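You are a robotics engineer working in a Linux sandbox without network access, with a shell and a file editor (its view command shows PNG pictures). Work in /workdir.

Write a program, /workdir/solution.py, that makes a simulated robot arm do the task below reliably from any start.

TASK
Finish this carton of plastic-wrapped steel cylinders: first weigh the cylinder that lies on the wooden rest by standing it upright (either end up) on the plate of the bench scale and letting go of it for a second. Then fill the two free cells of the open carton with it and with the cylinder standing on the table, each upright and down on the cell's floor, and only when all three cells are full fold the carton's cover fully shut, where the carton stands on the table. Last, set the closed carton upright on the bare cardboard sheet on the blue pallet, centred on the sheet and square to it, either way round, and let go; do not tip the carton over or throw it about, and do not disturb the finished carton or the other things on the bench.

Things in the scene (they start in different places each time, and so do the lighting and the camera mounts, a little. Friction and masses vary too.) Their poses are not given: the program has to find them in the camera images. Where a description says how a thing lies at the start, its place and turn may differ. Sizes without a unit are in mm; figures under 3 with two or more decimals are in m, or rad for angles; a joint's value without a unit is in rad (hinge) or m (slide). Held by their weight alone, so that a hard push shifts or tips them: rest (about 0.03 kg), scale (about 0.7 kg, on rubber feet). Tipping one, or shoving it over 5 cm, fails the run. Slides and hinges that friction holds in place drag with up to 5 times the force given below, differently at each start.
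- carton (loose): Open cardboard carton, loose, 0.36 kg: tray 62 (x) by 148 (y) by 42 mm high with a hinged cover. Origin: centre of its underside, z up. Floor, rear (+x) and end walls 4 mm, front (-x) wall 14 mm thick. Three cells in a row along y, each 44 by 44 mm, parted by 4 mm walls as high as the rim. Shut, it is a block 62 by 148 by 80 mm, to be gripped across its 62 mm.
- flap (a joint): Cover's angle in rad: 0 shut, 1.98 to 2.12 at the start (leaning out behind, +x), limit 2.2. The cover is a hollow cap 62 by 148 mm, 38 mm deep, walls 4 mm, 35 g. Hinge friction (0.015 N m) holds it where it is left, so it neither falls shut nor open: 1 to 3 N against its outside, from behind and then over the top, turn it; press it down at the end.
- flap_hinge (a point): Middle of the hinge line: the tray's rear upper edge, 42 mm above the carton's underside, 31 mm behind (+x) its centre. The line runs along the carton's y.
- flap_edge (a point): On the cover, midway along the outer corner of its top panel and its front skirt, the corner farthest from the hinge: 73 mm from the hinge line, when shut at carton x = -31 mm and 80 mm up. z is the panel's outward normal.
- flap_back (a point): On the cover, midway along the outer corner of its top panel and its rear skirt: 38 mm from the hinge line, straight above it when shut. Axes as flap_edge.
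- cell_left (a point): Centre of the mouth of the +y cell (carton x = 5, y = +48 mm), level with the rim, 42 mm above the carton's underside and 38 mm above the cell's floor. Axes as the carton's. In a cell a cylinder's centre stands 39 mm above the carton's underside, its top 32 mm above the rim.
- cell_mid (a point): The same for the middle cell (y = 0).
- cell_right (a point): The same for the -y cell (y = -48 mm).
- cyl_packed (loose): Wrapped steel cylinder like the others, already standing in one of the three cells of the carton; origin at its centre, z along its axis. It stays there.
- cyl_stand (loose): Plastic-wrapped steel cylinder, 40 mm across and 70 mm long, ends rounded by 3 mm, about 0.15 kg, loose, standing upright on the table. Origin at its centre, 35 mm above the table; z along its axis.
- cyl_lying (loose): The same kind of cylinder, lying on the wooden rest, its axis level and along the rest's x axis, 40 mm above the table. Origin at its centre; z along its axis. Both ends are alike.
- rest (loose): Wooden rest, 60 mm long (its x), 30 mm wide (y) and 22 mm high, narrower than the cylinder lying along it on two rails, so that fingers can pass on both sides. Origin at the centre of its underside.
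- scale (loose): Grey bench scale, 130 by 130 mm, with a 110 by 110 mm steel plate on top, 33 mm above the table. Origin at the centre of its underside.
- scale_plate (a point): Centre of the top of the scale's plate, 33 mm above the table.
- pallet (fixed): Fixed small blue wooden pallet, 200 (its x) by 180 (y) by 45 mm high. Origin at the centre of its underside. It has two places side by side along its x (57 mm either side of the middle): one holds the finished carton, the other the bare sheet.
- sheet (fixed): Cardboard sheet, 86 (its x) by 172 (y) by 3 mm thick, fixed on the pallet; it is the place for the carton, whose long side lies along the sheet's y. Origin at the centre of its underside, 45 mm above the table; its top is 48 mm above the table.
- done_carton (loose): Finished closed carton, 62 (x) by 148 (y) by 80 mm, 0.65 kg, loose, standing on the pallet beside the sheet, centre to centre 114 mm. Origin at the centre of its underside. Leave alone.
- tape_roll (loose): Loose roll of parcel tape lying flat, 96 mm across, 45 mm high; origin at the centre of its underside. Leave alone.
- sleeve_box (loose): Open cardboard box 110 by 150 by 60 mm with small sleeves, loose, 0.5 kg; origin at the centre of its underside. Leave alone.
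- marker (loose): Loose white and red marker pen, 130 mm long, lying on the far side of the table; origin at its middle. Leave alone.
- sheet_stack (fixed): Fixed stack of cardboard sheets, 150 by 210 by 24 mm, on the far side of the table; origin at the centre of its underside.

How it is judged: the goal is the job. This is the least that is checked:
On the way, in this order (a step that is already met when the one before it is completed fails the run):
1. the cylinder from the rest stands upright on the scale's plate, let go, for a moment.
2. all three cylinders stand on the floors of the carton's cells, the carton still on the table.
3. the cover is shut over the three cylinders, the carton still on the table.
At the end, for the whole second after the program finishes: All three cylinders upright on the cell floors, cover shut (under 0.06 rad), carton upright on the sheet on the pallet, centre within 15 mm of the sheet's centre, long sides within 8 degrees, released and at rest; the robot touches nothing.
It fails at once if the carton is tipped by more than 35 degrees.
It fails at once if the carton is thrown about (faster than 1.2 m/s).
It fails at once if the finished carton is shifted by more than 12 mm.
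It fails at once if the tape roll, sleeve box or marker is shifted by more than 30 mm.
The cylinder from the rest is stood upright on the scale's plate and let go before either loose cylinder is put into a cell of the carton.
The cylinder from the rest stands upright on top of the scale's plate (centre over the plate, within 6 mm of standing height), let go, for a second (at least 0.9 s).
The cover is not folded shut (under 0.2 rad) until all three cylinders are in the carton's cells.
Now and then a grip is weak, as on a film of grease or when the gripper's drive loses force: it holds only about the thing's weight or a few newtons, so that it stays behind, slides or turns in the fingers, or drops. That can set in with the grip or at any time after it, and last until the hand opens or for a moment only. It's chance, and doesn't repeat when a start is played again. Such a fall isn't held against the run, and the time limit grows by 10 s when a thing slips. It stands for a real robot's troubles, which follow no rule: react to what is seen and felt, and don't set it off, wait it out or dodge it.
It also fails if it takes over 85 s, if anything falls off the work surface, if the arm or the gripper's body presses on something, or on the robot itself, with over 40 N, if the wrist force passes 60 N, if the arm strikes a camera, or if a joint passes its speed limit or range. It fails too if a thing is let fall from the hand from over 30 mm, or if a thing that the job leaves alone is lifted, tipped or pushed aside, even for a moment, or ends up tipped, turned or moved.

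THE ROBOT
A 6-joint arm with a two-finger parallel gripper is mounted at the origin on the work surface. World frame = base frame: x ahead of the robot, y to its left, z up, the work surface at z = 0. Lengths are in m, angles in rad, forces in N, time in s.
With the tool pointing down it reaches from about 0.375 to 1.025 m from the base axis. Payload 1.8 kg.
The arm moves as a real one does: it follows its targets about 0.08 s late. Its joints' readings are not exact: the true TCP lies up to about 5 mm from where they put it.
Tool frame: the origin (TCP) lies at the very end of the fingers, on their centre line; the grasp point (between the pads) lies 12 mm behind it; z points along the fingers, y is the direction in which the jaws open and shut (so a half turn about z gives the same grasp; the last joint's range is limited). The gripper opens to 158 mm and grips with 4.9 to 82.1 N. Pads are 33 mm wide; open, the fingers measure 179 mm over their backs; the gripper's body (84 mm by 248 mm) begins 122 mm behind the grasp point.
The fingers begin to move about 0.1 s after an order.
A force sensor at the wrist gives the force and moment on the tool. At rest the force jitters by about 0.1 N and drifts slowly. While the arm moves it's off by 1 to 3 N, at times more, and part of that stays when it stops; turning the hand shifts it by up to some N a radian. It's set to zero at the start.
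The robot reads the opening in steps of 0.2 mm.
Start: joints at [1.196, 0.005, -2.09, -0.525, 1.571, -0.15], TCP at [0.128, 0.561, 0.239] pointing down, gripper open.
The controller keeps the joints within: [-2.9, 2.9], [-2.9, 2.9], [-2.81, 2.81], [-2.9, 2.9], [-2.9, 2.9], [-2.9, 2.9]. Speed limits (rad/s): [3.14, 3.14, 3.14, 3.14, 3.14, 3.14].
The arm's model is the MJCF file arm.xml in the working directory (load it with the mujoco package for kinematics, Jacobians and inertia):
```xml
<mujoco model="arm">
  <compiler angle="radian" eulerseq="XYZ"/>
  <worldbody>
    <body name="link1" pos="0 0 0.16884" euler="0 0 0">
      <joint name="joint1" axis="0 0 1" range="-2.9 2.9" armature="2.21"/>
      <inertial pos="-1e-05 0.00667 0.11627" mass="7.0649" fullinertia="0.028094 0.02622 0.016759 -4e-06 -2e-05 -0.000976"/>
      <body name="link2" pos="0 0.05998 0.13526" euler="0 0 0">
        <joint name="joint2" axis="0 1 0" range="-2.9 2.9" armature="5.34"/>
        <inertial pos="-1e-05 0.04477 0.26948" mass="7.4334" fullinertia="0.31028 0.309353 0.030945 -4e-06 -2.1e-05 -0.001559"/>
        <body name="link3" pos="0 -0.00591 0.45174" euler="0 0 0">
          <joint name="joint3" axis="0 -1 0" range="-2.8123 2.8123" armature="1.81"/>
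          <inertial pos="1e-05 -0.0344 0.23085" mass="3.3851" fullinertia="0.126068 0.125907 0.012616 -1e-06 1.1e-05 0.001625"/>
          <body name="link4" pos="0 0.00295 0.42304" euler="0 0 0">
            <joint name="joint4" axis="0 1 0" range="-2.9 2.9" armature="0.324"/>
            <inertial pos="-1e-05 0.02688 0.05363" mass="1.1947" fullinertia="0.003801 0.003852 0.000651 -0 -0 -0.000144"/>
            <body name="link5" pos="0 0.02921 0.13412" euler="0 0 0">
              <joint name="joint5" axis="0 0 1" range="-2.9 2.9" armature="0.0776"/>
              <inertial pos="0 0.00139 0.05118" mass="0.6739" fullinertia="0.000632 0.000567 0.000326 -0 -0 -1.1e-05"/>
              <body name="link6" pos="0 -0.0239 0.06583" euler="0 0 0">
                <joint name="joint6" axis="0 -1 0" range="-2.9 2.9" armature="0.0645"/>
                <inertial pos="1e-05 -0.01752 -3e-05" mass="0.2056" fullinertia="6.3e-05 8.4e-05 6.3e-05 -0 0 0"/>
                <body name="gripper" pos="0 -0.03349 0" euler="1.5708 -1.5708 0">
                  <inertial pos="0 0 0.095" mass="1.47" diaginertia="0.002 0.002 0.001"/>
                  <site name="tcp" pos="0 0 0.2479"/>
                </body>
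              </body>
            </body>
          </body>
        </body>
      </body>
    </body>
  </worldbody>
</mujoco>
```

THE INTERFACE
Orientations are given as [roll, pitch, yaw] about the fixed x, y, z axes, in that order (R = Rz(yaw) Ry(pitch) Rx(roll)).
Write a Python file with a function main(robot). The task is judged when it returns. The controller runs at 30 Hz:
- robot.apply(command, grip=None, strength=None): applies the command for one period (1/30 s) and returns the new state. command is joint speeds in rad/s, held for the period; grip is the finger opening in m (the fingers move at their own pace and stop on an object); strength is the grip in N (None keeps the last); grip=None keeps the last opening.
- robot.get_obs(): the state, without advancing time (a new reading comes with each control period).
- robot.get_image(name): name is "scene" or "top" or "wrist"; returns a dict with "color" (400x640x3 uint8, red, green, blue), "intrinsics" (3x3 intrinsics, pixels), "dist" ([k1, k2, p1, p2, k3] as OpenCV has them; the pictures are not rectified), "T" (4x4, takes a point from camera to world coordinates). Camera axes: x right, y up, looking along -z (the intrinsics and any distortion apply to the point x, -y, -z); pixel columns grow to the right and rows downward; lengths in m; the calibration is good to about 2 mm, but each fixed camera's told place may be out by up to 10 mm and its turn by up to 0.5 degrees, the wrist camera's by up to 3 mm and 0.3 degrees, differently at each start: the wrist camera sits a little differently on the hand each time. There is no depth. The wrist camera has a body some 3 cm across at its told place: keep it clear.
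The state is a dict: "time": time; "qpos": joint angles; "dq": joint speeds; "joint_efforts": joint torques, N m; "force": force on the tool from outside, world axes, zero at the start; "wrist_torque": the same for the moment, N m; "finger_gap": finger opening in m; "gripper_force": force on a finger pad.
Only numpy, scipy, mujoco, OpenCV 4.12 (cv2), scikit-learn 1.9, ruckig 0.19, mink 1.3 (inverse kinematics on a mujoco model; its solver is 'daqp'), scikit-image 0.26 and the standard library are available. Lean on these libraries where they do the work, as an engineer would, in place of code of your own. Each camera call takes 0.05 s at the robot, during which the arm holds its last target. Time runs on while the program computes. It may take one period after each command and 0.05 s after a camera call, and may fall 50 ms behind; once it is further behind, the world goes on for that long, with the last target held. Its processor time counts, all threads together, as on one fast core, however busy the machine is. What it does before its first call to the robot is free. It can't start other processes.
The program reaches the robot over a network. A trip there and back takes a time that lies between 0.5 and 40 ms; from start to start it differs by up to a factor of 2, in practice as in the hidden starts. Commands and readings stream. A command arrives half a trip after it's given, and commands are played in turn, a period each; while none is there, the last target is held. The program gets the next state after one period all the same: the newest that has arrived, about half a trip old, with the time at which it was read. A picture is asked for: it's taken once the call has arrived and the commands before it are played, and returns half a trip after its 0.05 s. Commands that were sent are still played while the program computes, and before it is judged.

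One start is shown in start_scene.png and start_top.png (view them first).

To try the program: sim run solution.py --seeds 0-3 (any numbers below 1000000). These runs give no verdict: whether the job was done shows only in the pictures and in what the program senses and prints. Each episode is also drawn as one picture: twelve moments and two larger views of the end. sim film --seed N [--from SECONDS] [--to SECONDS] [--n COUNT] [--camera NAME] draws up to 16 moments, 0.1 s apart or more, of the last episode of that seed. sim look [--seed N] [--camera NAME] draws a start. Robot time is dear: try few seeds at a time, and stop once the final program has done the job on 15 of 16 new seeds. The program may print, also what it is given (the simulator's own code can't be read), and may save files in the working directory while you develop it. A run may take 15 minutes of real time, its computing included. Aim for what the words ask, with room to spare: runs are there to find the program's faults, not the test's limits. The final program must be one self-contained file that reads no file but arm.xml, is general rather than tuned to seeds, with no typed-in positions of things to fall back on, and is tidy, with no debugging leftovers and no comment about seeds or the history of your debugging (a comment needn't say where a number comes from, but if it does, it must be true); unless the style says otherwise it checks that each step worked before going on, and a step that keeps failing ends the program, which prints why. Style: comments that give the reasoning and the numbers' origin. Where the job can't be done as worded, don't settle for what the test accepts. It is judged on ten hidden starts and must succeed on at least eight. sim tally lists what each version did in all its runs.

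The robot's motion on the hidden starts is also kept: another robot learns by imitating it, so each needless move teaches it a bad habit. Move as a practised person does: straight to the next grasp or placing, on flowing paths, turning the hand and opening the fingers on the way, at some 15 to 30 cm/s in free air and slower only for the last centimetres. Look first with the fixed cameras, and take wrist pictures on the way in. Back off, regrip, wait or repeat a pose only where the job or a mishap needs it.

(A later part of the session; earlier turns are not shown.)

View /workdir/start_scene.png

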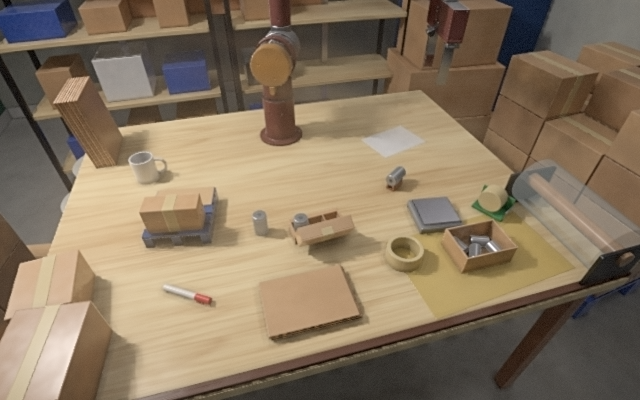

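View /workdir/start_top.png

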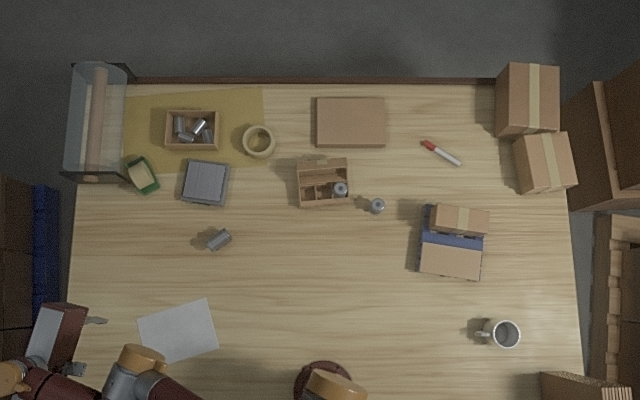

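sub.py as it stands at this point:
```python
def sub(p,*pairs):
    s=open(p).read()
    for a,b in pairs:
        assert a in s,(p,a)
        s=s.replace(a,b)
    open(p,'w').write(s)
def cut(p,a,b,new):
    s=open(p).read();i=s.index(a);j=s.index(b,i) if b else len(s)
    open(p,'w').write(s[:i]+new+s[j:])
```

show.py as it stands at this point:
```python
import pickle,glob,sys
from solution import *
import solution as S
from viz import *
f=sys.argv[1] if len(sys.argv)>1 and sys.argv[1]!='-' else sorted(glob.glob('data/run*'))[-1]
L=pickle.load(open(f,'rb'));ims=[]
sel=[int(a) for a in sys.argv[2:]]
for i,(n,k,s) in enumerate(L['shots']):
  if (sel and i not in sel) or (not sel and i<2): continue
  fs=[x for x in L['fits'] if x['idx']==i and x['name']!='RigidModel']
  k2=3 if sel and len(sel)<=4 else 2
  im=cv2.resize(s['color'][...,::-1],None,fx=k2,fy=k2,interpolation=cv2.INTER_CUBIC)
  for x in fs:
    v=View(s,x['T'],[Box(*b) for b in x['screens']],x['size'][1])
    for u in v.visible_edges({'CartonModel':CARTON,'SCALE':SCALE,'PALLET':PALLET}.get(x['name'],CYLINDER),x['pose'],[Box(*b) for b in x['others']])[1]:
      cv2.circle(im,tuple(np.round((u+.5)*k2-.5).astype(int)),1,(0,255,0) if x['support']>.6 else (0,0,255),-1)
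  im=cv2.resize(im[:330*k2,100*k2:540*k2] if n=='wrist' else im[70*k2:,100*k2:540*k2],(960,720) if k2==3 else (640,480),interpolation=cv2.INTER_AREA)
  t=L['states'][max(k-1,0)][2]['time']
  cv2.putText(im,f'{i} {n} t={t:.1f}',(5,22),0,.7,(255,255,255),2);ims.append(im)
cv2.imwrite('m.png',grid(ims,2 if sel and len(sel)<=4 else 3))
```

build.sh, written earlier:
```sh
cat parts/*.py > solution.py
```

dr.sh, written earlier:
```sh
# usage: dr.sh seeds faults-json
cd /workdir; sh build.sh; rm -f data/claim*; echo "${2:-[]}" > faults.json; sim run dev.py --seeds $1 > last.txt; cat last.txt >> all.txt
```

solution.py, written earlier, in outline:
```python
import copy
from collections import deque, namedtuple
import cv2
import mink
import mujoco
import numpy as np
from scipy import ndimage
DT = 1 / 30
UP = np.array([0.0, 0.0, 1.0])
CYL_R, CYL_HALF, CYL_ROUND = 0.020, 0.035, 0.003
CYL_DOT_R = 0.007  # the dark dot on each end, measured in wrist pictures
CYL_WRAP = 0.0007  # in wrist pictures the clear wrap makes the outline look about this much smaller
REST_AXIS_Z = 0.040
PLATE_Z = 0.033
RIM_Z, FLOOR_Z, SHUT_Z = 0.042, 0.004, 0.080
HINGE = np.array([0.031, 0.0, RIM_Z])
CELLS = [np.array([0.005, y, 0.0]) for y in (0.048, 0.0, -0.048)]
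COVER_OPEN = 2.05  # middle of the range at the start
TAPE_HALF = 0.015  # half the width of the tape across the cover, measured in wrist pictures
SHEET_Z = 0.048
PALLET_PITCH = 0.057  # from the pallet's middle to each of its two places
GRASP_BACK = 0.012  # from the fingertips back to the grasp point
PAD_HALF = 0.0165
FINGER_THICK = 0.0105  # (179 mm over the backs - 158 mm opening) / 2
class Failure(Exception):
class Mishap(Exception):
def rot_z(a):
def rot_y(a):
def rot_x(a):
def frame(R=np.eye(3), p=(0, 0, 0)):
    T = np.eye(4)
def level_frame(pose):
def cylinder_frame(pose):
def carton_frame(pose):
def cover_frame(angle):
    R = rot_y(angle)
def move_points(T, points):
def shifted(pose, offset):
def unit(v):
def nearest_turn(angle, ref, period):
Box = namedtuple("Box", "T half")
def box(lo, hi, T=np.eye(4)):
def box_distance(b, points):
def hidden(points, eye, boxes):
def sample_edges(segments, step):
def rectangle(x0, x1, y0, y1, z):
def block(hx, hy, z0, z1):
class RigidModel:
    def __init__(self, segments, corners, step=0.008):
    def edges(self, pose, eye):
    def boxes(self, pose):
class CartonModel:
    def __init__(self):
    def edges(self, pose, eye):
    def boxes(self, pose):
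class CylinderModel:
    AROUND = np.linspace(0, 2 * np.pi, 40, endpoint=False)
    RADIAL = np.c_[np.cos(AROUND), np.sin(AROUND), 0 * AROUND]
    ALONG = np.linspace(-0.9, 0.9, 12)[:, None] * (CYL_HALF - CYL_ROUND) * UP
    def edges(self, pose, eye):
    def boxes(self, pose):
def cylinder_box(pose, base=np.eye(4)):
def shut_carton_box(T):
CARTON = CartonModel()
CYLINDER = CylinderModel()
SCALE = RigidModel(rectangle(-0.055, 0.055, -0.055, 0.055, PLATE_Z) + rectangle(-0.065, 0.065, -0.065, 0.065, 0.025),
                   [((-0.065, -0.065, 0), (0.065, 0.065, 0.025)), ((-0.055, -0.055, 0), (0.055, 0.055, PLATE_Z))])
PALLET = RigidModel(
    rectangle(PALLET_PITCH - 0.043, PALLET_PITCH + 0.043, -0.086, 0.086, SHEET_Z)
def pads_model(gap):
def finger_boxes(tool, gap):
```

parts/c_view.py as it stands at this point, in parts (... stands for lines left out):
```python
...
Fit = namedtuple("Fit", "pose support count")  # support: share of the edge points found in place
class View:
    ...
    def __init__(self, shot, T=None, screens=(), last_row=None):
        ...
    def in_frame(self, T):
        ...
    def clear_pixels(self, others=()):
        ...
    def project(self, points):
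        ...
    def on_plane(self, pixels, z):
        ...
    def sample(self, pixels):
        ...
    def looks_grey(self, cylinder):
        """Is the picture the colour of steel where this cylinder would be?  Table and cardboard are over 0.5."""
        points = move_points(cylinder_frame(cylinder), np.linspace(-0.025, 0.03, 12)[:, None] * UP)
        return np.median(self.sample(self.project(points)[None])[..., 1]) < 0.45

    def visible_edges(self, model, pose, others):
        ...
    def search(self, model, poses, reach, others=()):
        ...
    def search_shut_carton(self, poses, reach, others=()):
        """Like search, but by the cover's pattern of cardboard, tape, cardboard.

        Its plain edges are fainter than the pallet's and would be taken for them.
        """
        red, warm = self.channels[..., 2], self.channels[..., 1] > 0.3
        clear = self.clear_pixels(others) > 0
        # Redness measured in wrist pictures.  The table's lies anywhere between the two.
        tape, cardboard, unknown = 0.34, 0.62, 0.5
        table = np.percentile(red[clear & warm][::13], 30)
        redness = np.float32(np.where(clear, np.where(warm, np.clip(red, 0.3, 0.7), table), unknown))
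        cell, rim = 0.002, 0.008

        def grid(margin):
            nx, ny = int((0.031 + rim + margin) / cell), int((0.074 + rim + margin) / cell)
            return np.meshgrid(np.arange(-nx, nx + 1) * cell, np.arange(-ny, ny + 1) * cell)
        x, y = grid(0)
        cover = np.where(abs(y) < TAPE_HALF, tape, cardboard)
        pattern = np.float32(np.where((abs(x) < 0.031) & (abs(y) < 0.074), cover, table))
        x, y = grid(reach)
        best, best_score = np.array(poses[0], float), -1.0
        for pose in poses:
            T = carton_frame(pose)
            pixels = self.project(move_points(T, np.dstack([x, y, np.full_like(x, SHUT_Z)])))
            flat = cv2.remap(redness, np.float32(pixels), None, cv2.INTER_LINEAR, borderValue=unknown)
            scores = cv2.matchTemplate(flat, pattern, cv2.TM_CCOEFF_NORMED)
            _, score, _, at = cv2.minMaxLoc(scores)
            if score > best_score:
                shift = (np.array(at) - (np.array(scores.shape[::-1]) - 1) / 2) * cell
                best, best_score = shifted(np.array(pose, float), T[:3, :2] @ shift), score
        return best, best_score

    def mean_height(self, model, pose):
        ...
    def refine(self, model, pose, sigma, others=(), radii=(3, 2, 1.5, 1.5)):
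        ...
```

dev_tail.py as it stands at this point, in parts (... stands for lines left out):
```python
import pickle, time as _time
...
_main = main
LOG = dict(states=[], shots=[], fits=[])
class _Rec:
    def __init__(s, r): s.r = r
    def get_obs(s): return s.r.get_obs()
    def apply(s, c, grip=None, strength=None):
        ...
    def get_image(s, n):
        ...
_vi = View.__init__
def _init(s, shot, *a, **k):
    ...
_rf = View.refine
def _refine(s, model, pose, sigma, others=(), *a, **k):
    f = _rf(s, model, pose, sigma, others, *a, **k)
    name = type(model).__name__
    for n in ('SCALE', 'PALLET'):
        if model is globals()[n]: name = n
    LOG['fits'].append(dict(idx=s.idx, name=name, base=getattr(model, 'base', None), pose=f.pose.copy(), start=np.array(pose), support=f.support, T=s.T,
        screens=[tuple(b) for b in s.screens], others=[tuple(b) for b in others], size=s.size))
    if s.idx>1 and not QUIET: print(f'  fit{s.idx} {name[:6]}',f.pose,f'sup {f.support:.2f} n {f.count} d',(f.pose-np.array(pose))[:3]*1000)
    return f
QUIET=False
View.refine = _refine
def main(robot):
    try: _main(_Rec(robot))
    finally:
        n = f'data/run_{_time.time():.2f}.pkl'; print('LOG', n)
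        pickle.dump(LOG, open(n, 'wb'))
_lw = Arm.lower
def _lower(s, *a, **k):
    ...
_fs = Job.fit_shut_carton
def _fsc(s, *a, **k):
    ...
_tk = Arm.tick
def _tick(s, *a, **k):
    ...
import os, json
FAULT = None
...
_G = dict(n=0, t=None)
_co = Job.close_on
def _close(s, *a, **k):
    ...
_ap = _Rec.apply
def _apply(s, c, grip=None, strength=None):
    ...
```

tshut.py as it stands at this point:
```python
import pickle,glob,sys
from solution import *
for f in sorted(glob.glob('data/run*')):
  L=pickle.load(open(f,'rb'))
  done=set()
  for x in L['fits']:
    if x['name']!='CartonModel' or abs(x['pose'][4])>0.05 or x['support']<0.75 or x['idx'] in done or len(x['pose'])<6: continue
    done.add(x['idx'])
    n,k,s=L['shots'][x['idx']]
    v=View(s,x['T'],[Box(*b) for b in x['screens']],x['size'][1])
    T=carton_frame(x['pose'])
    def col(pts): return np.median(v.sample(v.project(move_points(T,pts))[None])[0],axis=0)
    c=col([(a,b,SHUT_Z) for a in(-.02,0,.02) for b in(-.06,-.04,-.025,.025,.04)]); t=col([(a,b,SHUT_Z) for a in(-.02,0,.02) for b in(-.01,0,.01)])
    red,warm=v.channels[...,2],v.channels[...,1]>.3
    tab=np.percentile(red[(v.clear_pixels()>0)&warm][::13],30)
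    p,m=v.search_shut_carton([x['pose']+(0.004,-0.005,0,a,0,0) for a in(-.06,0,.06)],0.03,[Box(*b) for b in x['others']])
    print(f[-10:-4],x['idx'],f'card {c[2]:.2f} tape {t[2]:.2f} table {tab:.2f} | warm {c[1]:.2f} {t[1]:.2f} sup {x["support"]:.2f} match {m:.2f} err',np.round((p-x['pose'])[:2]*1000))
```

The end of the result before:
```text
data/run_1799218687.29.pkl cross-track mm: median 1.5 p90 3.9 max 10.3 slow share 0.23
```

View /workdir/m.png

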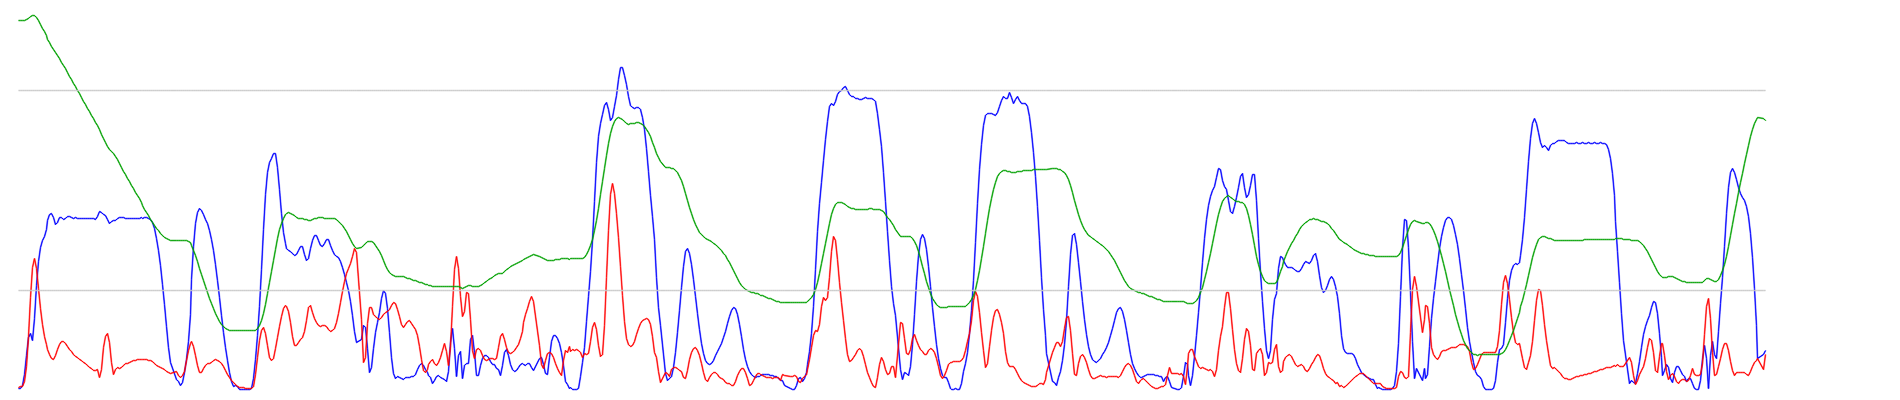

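```bash
cd /workdir && python - <<'E'
from sub import sub
sub('parts/c_view.py',
('''"""Is the picture the colour of steel where this cylinder would be?  Table and cardboard are over 0.5."""''',
'''"""Is the picture neither warm (table, cardboard) nor blue (pallet) where this cylinder would be?"""'''),
("return np.median(self.sample(self.project(points)[None])[..., 1]) < 0.45","return abs(np.median(self.sample(self.project(points)[None])[..., 1])) < 0.45"))
E
sed -i 's/^QUIET=False/QUIET=True/' dev_tail.py
sh dr.sh 14-17 '[[4,0.0,"weak",4.9],[4,1.9,"drop"],[1,1.1,"drop"],[3,1.2,"drop"]]'; cat last.txt
```

```text
seed 14: ran (32.11 s, 0.19 s of it while the program computed)
  peaks (forces smoothed over 0.04 s; joint_speed as a share of its limit): {'wrist_N': 4.17, 'joint_speed': 0.51}
  printed:
    FAULT [1, 1.1, 'drop']
    5.9 s: the cylinder slipped out of the fingers
    stopped: the cylinder is nowhere to be seen
    LOG data/run_1799218940.79.pkl
seed 15: ran (29.64 s, 0.28 s of it while the program computed)
  peaks (forces smoothed over 0.04 s; joint_speed as a share of its limit): {'wrist_N': 22.7, 'joint_speed': 0.43}
  printed:
    FAULT [3, 1.2, 'drop']
      lower t=7.08 -2.1
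      lower t=12.34 1.2
    16.8 s: the cylinder slipped out of the fingers
      lower t=21.81 -0.1
         shut 0.78
         shut 0.79
      lower t=27.13 0.7
         shut 0.60
    done: the carton is 8.6 mm and 0.2 degrees off the sheet's middle
    LOG data/run_1799218970.26.pkl
seed 16: ran (31.92 s, 0.16 s of it while the program computed)
  peaks (forces smoothed over 0.04 s; joint_speed as a share of its limit): {'wrist_N': 16.33, 'joint_speed': 0.39}
  printed:
    FAULT [4, 0.0, 'weak', 4.9]
      lower t=7.45 1.5
      lower t=12.93 2.1
      lower t=18.75 -0.1
      lower t=22.37 -0.4
         shut 0.87
    24.7 s: the grip on the carton gave way as it was lifted
         shut 0.84
         shut 0.78
         shut 0.67
         shut 0.48
         shut 0.53
         shut 0.52
         shut 0.36
         shut 0.40
         shut 0.51
         shut 0.33
         shut 0.39
         shut 0.40
      lower t=29.44 0.3
         shut 0.73
    done: the carton is 2.0 mm and 0.1 degrees off the sheet's middle
    LOG data/run_1799218960.04.pkl
seed 17: ran (28.22 s, 0.17 s of it while the program computed)
  peaks (forces smoothed over 0.04 s; joint_speed as a share of its limit): {'wrist_N': 15.74, 'joint_speed': 0.4}
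  printed:
    FAULT [4, 1.9, 'drop']
      lower t=7.22 -2.1
      lower t=12.55 1.0
      lower t=18.24 0.8
      lower t=21.73 0.5
         shut 0.83
         shut 0.67
         shut 0.62
         shut 0.70
         shut 0.64
         shut 0.56
         shut 0.82
         shut 0.73
         shut 0.51
         shut 0.58
         shut 0.58
      lower t=25.74 8.5
         shut 0.74
    done: the carton is 7.7 mm and 0.5 degrees off the sheet's middle
    LOG data/run_1799218953.25.pkl
seed 14 drawn, picture: /workdir/pics/film_45_14.png
seed 15 drawn, picture: /workdir/pics/film_45_15.png
seed 16 drawn, picture: /workdir/pics/film_45_16.png
seed 17 drawn, picture: /workdir/pics/film_45_17.png
4 run
```

View /workdir/pics/film_45_14.png

```bash
cd /workdir && python show.py data/run_1799218940.79.pkl
```

View /workdir/m.png

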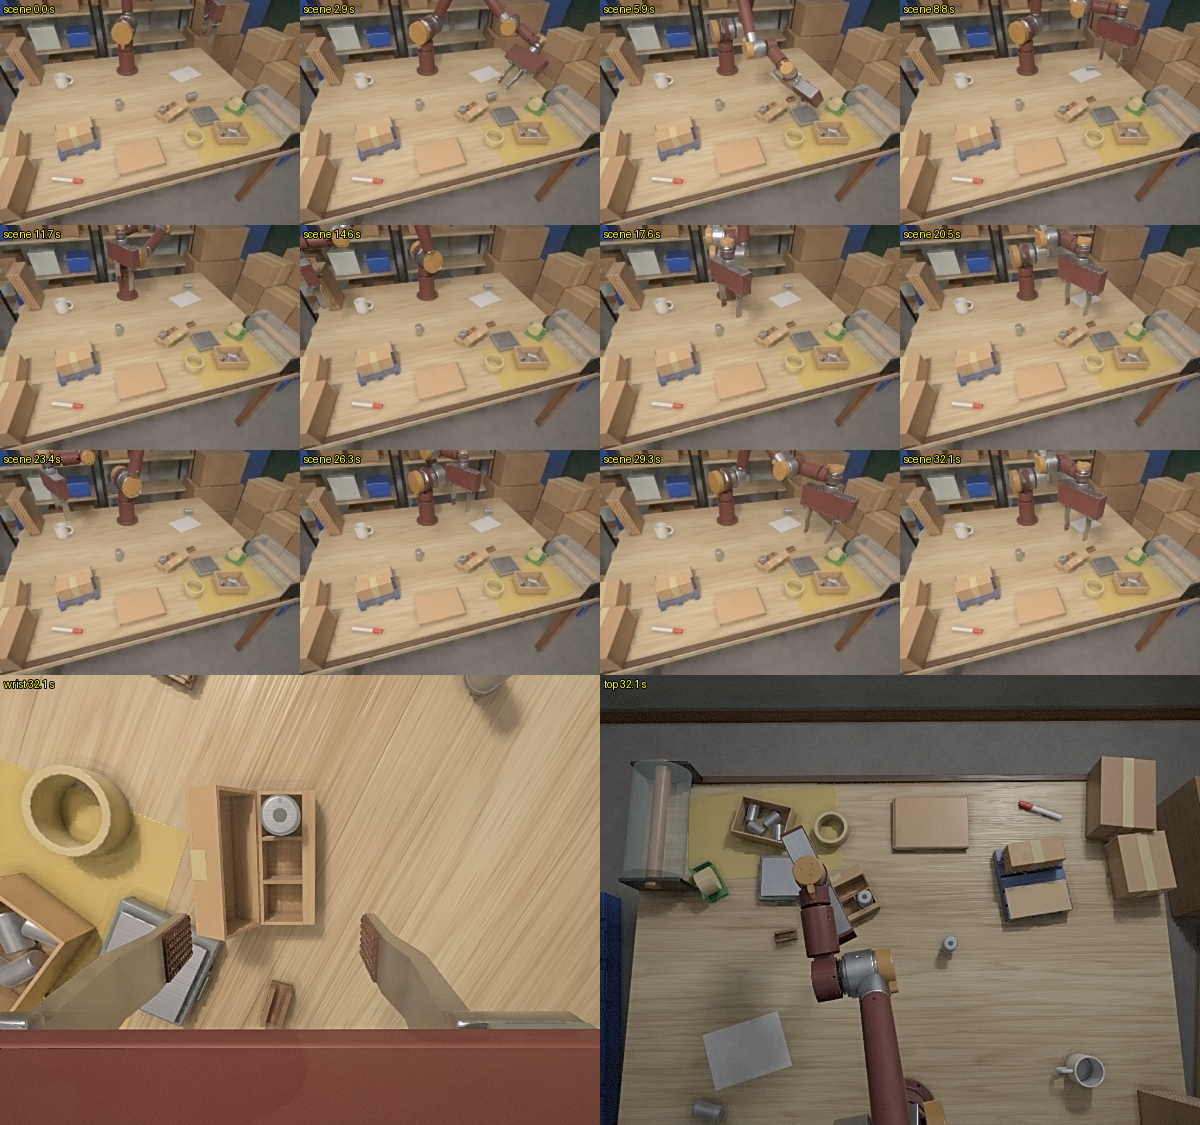

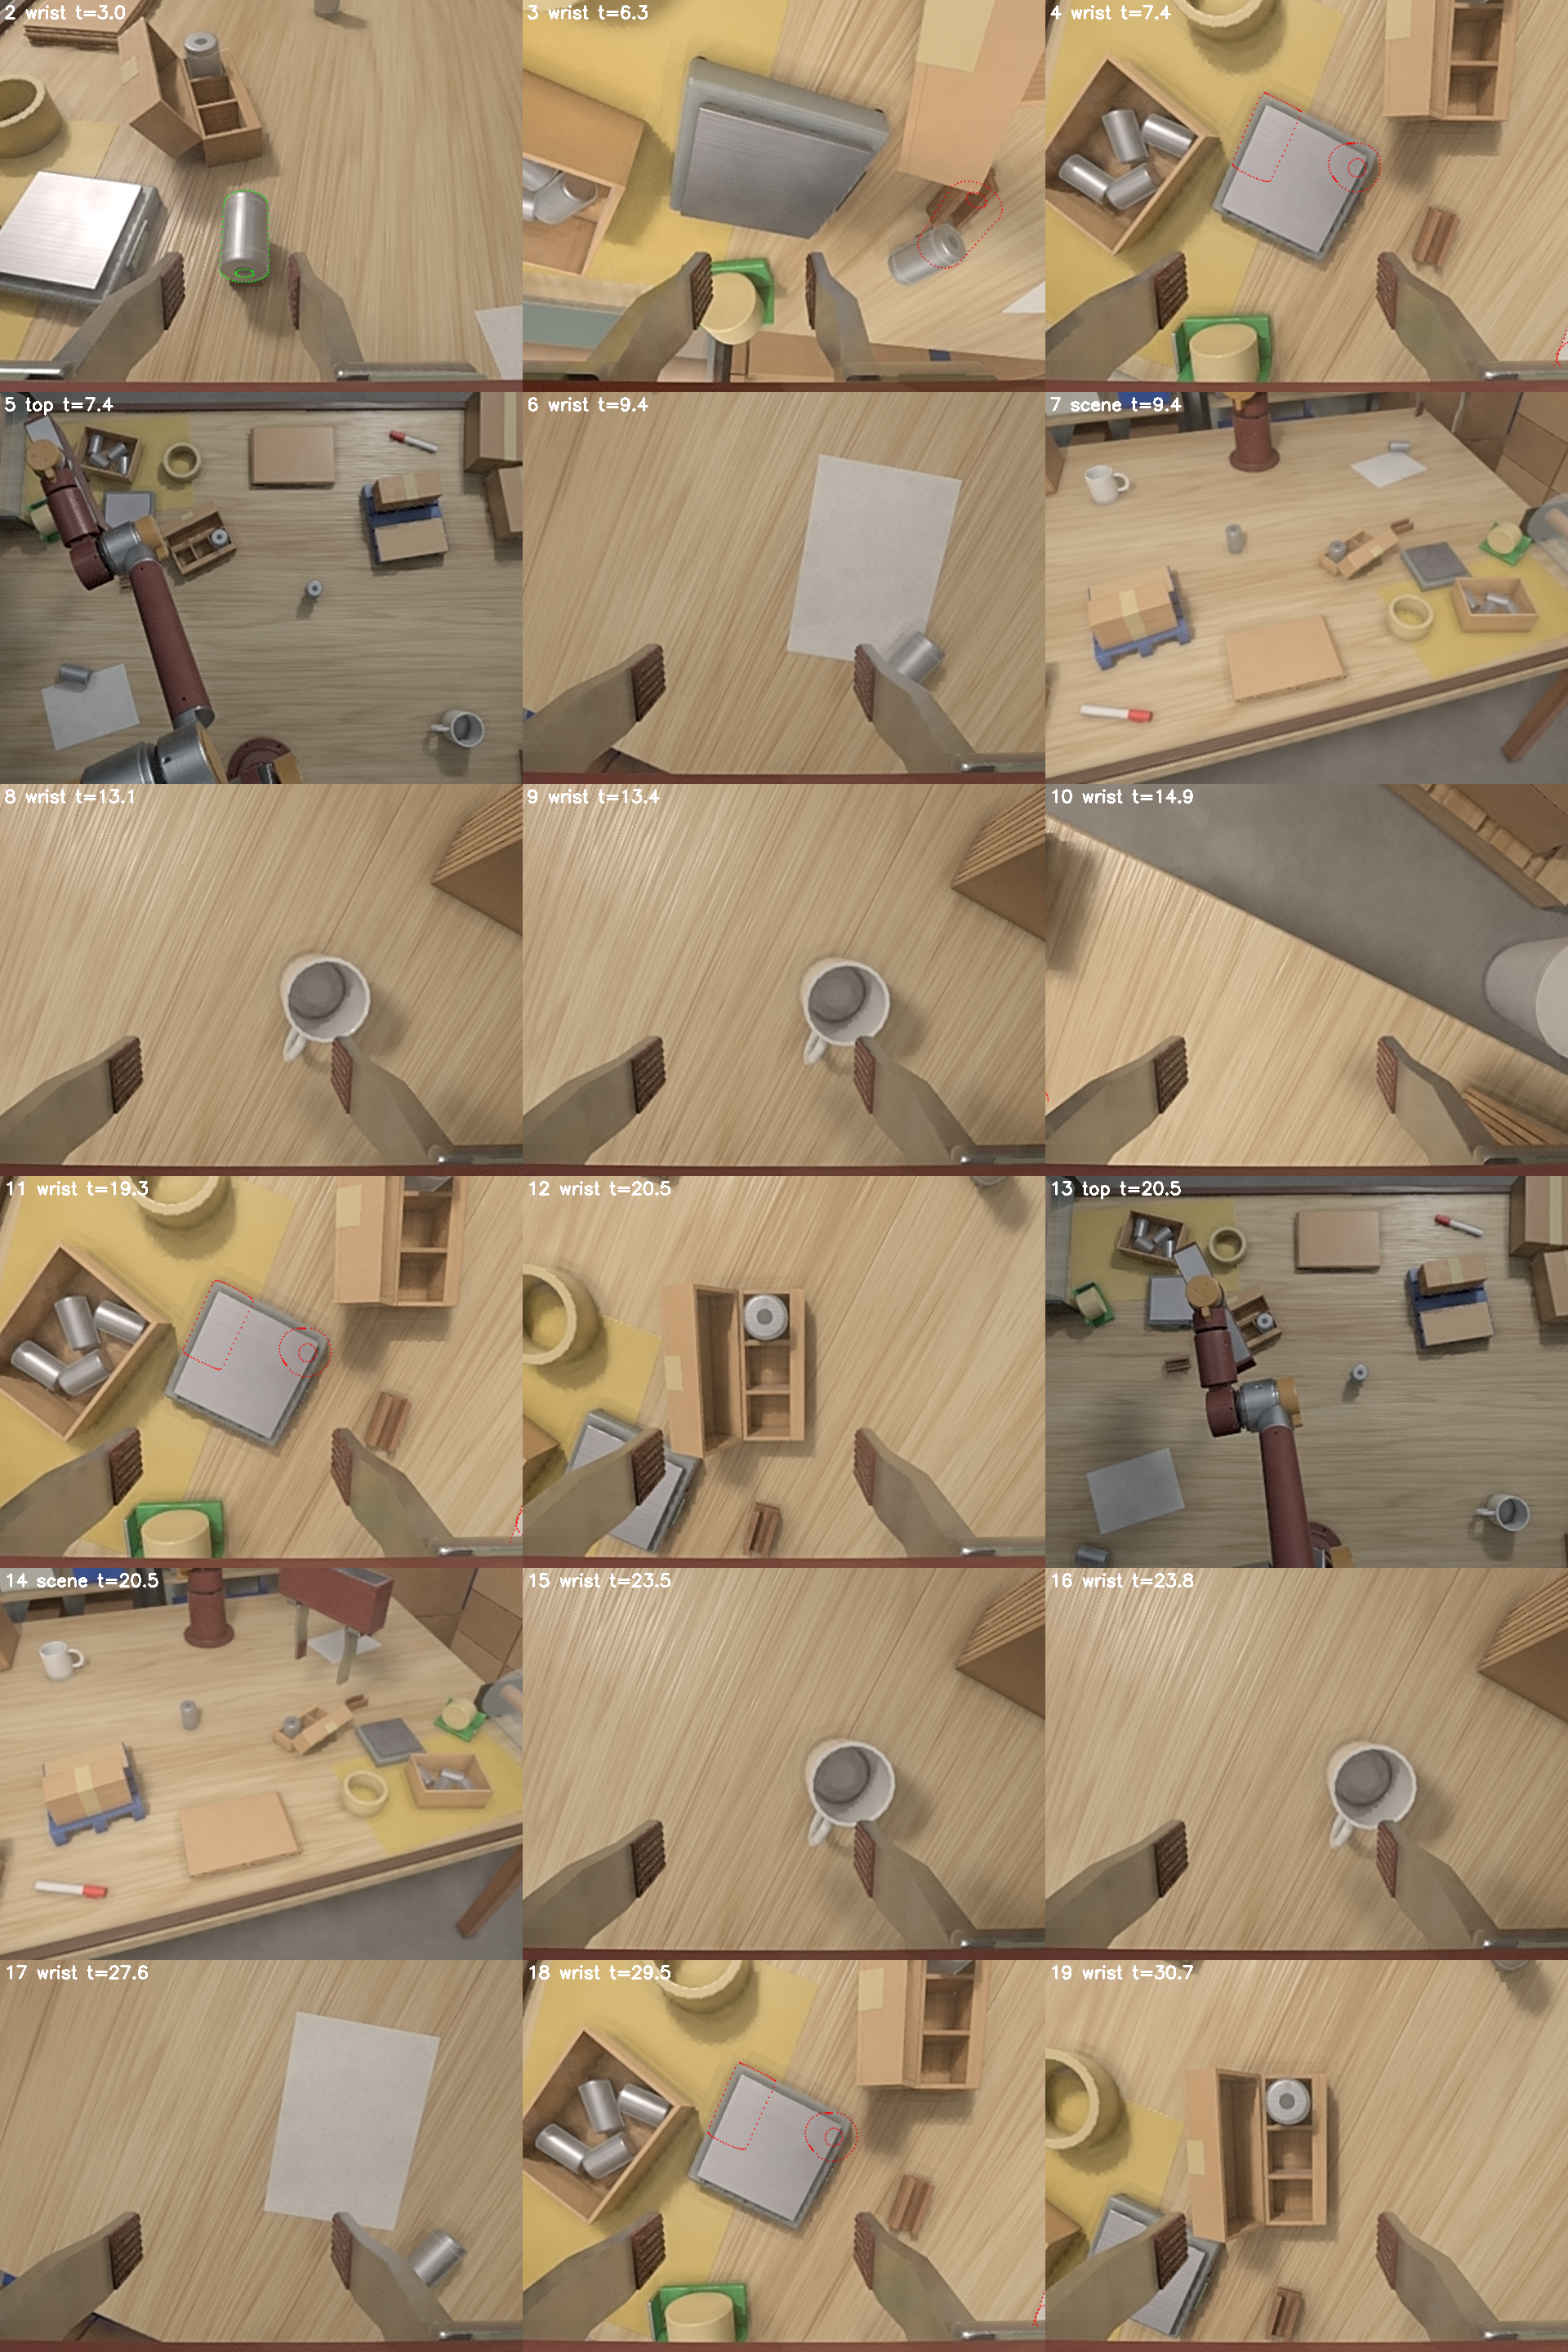

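```bash
cd /workdir && python show.py data/run_1799218970.26.pkl 8 9 10 11 12 13 14 15 16; cp m.png m1.png;  python show.py data/run_1799218953.25.pkl 10 11 12
```

View /workdir/m1.png

View /workdir/m.png

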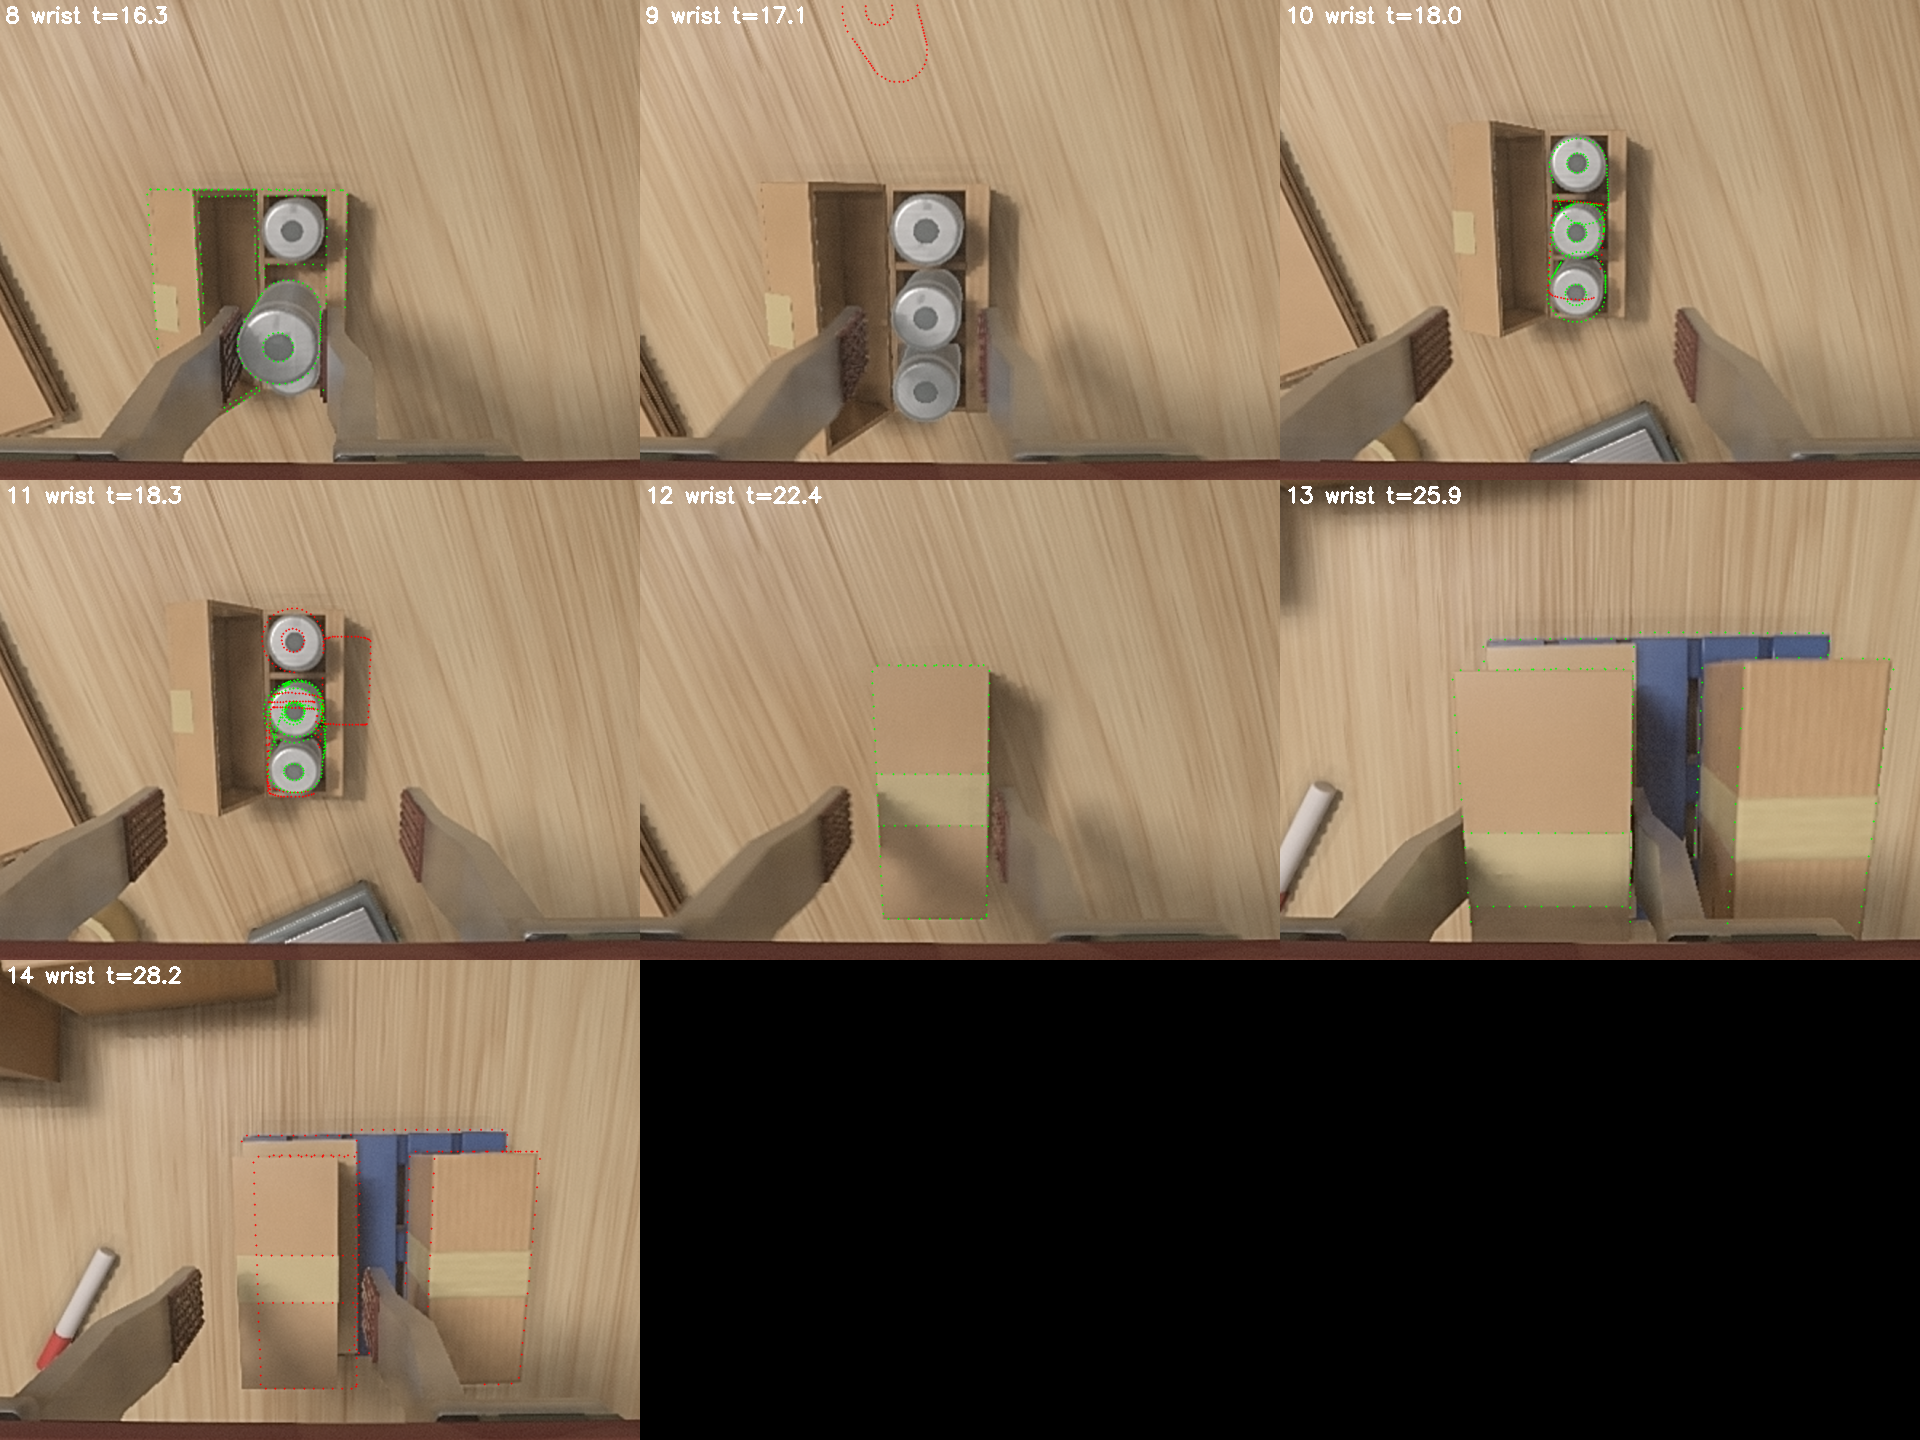

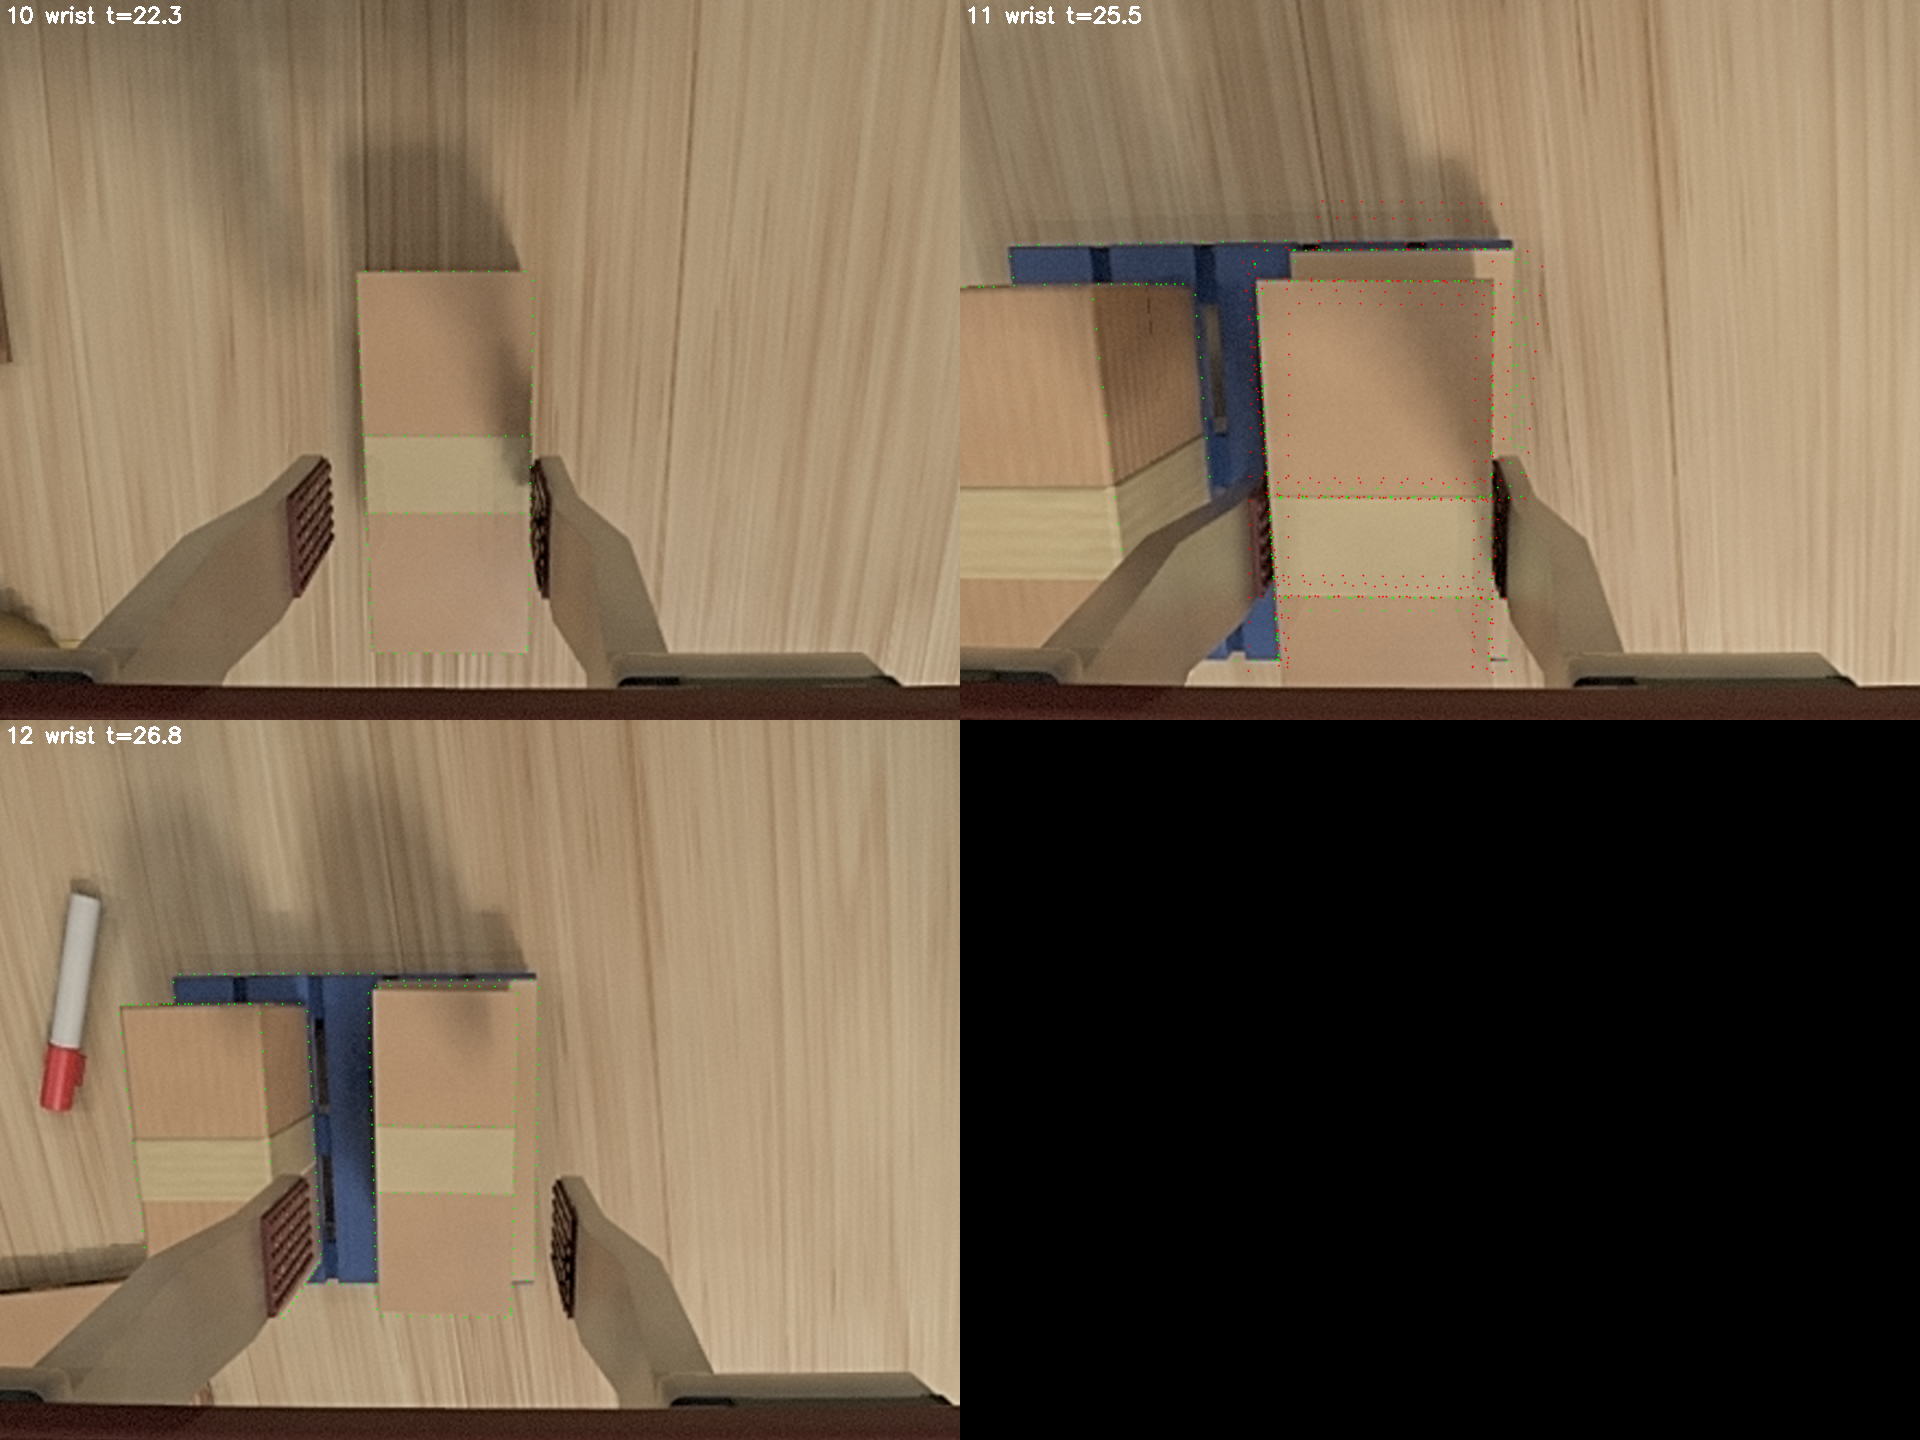

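```bash
cd /workdir && python - <<'E'
from sub import sub
sub('parts/c_view.py',
("""        red, warm = self.channels[..., 2], self.channels[..., 1] > 0.3
        clear = self.clear_pixels(others) > 0
        # Redness measured in wrist pictures.  The table's lies anywhere between the two.
        tape, cardboard, unknown = 0.34, 0.62, 0.5
        table = np.percentile(red[clear & warm][::13], 30)
        redness = np.float32(np.where(clear, np.where(warm, np.clip(red, 0.3, 0.7), table), unknown))
        cell, rim = 0.002, 0.008

        def grid(margin):
            nx, ny = int((0.031 + rim + margin) / cell), int((0.074 + rim + margin) / cell)
""","""        # Redness measured in wrist pictures.  The table's lies anywhere between the two.
        tape, cardboard, unknown = 0.34, 0.62, 0.5
        known = (self.clear_pixels(others) > 0) & (self.channels[..., 1] > 0.3)  # not grey or blue
        redness = np.float32(np.where(known, np.clip(self.channels[..., 2], tape, cardboard), unknown))
        cell = 0.002

        def grid(margin):
            nx, ny = int((0.031 + margin) / cell), int((0.074 + margin) / cell)
"""),
("""        x, y = grid(0)
        cover = np.where(abs(y) < TAPE_HALF, tape, cardboard)
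        pattern = np.float32(np.where((abs(x) < 0.031) & (abs(y) < 0.074), cover, table))
""","""        pattern = np.float32(np.where(abs(grid(0)[1]) < TAPE_HALF, tape, cardboard))
"""))
s=open('tshut.py').read()
s=s.replace("    print(f[-10","    print(f[-10")
open('tshut.py','w').write(s)
E
sh build.sh; python tshut.py | awk '{print $1,$2,$8,$14,$16,$18,$19,$20}' | paste - - -
cat > t1.py <<'E'
import pickle
from solution import *
L=pickle.load(open('data/run_1799218970.26.pkl','rb'))
x=[x for x in L['fits'] if x['idx']==14 and x['name']=='CartonModel'][0]
v=View(L['shots'][14][2],x['T'],[Box(*b) for b in x['screens']],x['size'][1]);o=[Box(*b) for b in x['others']]
p,m=v.search_shut_carton([x['pose']],0.02,o);print(x['pose'],p,m)
p,_=v.search(CARTON,[p+(0,0,0,t,0,0) for t in(-.03,0,.03)],.005,o);print(v.refine(CARTON,p,(0.005, 0.005, 0.002, 0.04, 0.04, 0),o))
print([x['pose'] for x in L['fits'] if x['name']=='PALLET'])
E
python t1.py
```

```text
492.65 10 0.40 0.94 0.98 [1. 1.] 	492.65 11 0.39 0.97 0.97 [1. 1.] 	492.65 12 0.39 0.93 0.78 [ 0. -1.]
492.65 13 0.39 0.96 0.97 [ 0. -1.]	538.71 10 0.45 0.93 0.98 [ 1. -0.]	538.71 11 0.44 0.92 0.98 [ 1. -0.]
538.71 12 0.44 0.78 0.79 [-1. 0.] 	538.71 13 0.45 0.75 0.94 [-3. 8.] 	538.71 15 0.44 0.78 0.94 [-3. 12.] 
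538.71 17 0.44 0.78 0.93 [-5. 12.] 	538.71 18 0.44 0.85 0.83 [-6. 22.] 	938.90 10 0.40 0.94 0.96 [0. 1.] 
938.90 11 0.39 0.94 0.76 [1. 1.] 	938.90 12 0.40 0.97 0.96 [-1. 0.] 	942.87 10 0.49 0.86 0.94 [-0. 1.] 
942.87 11 0.45 0.93 0.80 [-1. 1.] 	942.87 12 0.46 0.80 0.97 [-1. 1.] 	948.84 10 0.43 0.95 0.86 [1. 1.] 
948.84 11 0.43 0.94 0.79 [-2. 1.] 	948.84 12 0.43 0.93 0.93 [-2. 0.] 	974.17 12 0.50 0.90 0.93 [ 0. -1.]
974.17 13 0.48 0.91 0.81 [-1. 0.] 	974.17 14 0.49 0.91 0.94 [-1. 0.] 	168.81 13 0.41 0.91 0.94 [2. 1.] 
168.81 14 0.40 0.93 0.78 [-0. 1.] 	168.81 15 0.40 0.89 0.95 [-0. -1.] 	203.51 11 0.50 0.90 0.95 [1. 1.] 
203.51 16 0.49 0.97 0.93 [-3. 0.] 	215.31 18 0.52 0.83 0.98 [-0. 1.] 	215.31 19 0.50 0.89 0.74 [-1. 0.] 
215.31 20 0.51 0.81 0.97 [-3. 0.] 	219.72 15 0.41 0.87 0.97 [0. 1.] 	219.72 16 0.41 0.88 0.80 [-2. -1.] 
520.89 10 0.38 0.98 0.96 [ 0. -1.]	525.24 10 0.40 0.88 0.98 [ 1. -0.]	526.74 10 0.53 0.97 0.86 [2. 0.] 
534.67 12 0.44 0.95 0.97 [ 0. -1.]	674.90 10 0.40 0.89 0.98 [ 1. -0.]	674.90 11 0.39 0.92 0.83 [ 1. -0.]
687.29 10 0.38 0.98 0.95 [ 0. -1.]	687.29 12 0.36 0.85 0.97 [-1. 0.] 	688.35 10 0.53 0.94 0.86 [2. 0.] 
688.35 11 0.52 0.81 0.80 [-0. 1.] 	688.35 12 0.53 0.79 0.96 [-0. 1.] 	706.08 10 0.43 0.97 0.97 [ 0. -1.]
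706.08 13 0.45 0.98 0.97 [ 0. -1.]	706.08 14 0.42 0.90 0.78 [-0. 1.] 	706.08 15 0.43 0.88 0.95 [-2. -1.] 
953.25 10 0.40 0.91 0.91 [-0. 1.] 	953.25 11 0.39 0.89 0.87 [-1. -0.] 	960.04 10 0.37 0.86 0.96 [ 1. -0.]
960.04 11 0.36 0.92 0.90 [-1. 0.] 	960.04 12 0.36 0.79 0.91 [-1. 0.] 	970.26 12 0.44 0.80 0.97 [-0. 1.] 
970.26 13 0.43 0.85 0.84 [-0. 1.] 		
[ 0.5314584  -0.3993006   0.04542096  0.02439491 -0.00256025  0.        ] [ 0.54345483 -0.39900789  0.04542096  0.02439491 -0.00256025  0.        ] 0.9609552621841431
Fit(pose=array([ 5.43879991e-01, -3.99082386e-01,  4.54707134e-02,  2.38453684e-02,
       -5.56631396e-06,  0.00000000e+00]), support=np.float64(0.86), count=100)
[array([ 0.483615  , -0.39772254,  0.        ,  0.03630842]), array([ 0.48090171, -0.39991979, -0.00241926,  0.03145719]), array([ 0.4845231 , -0.40396176, -0.00283443,  0.02514299]), array([ 0.48274137, -0.4031141 , -0.00283443,  0.02819083])]
```

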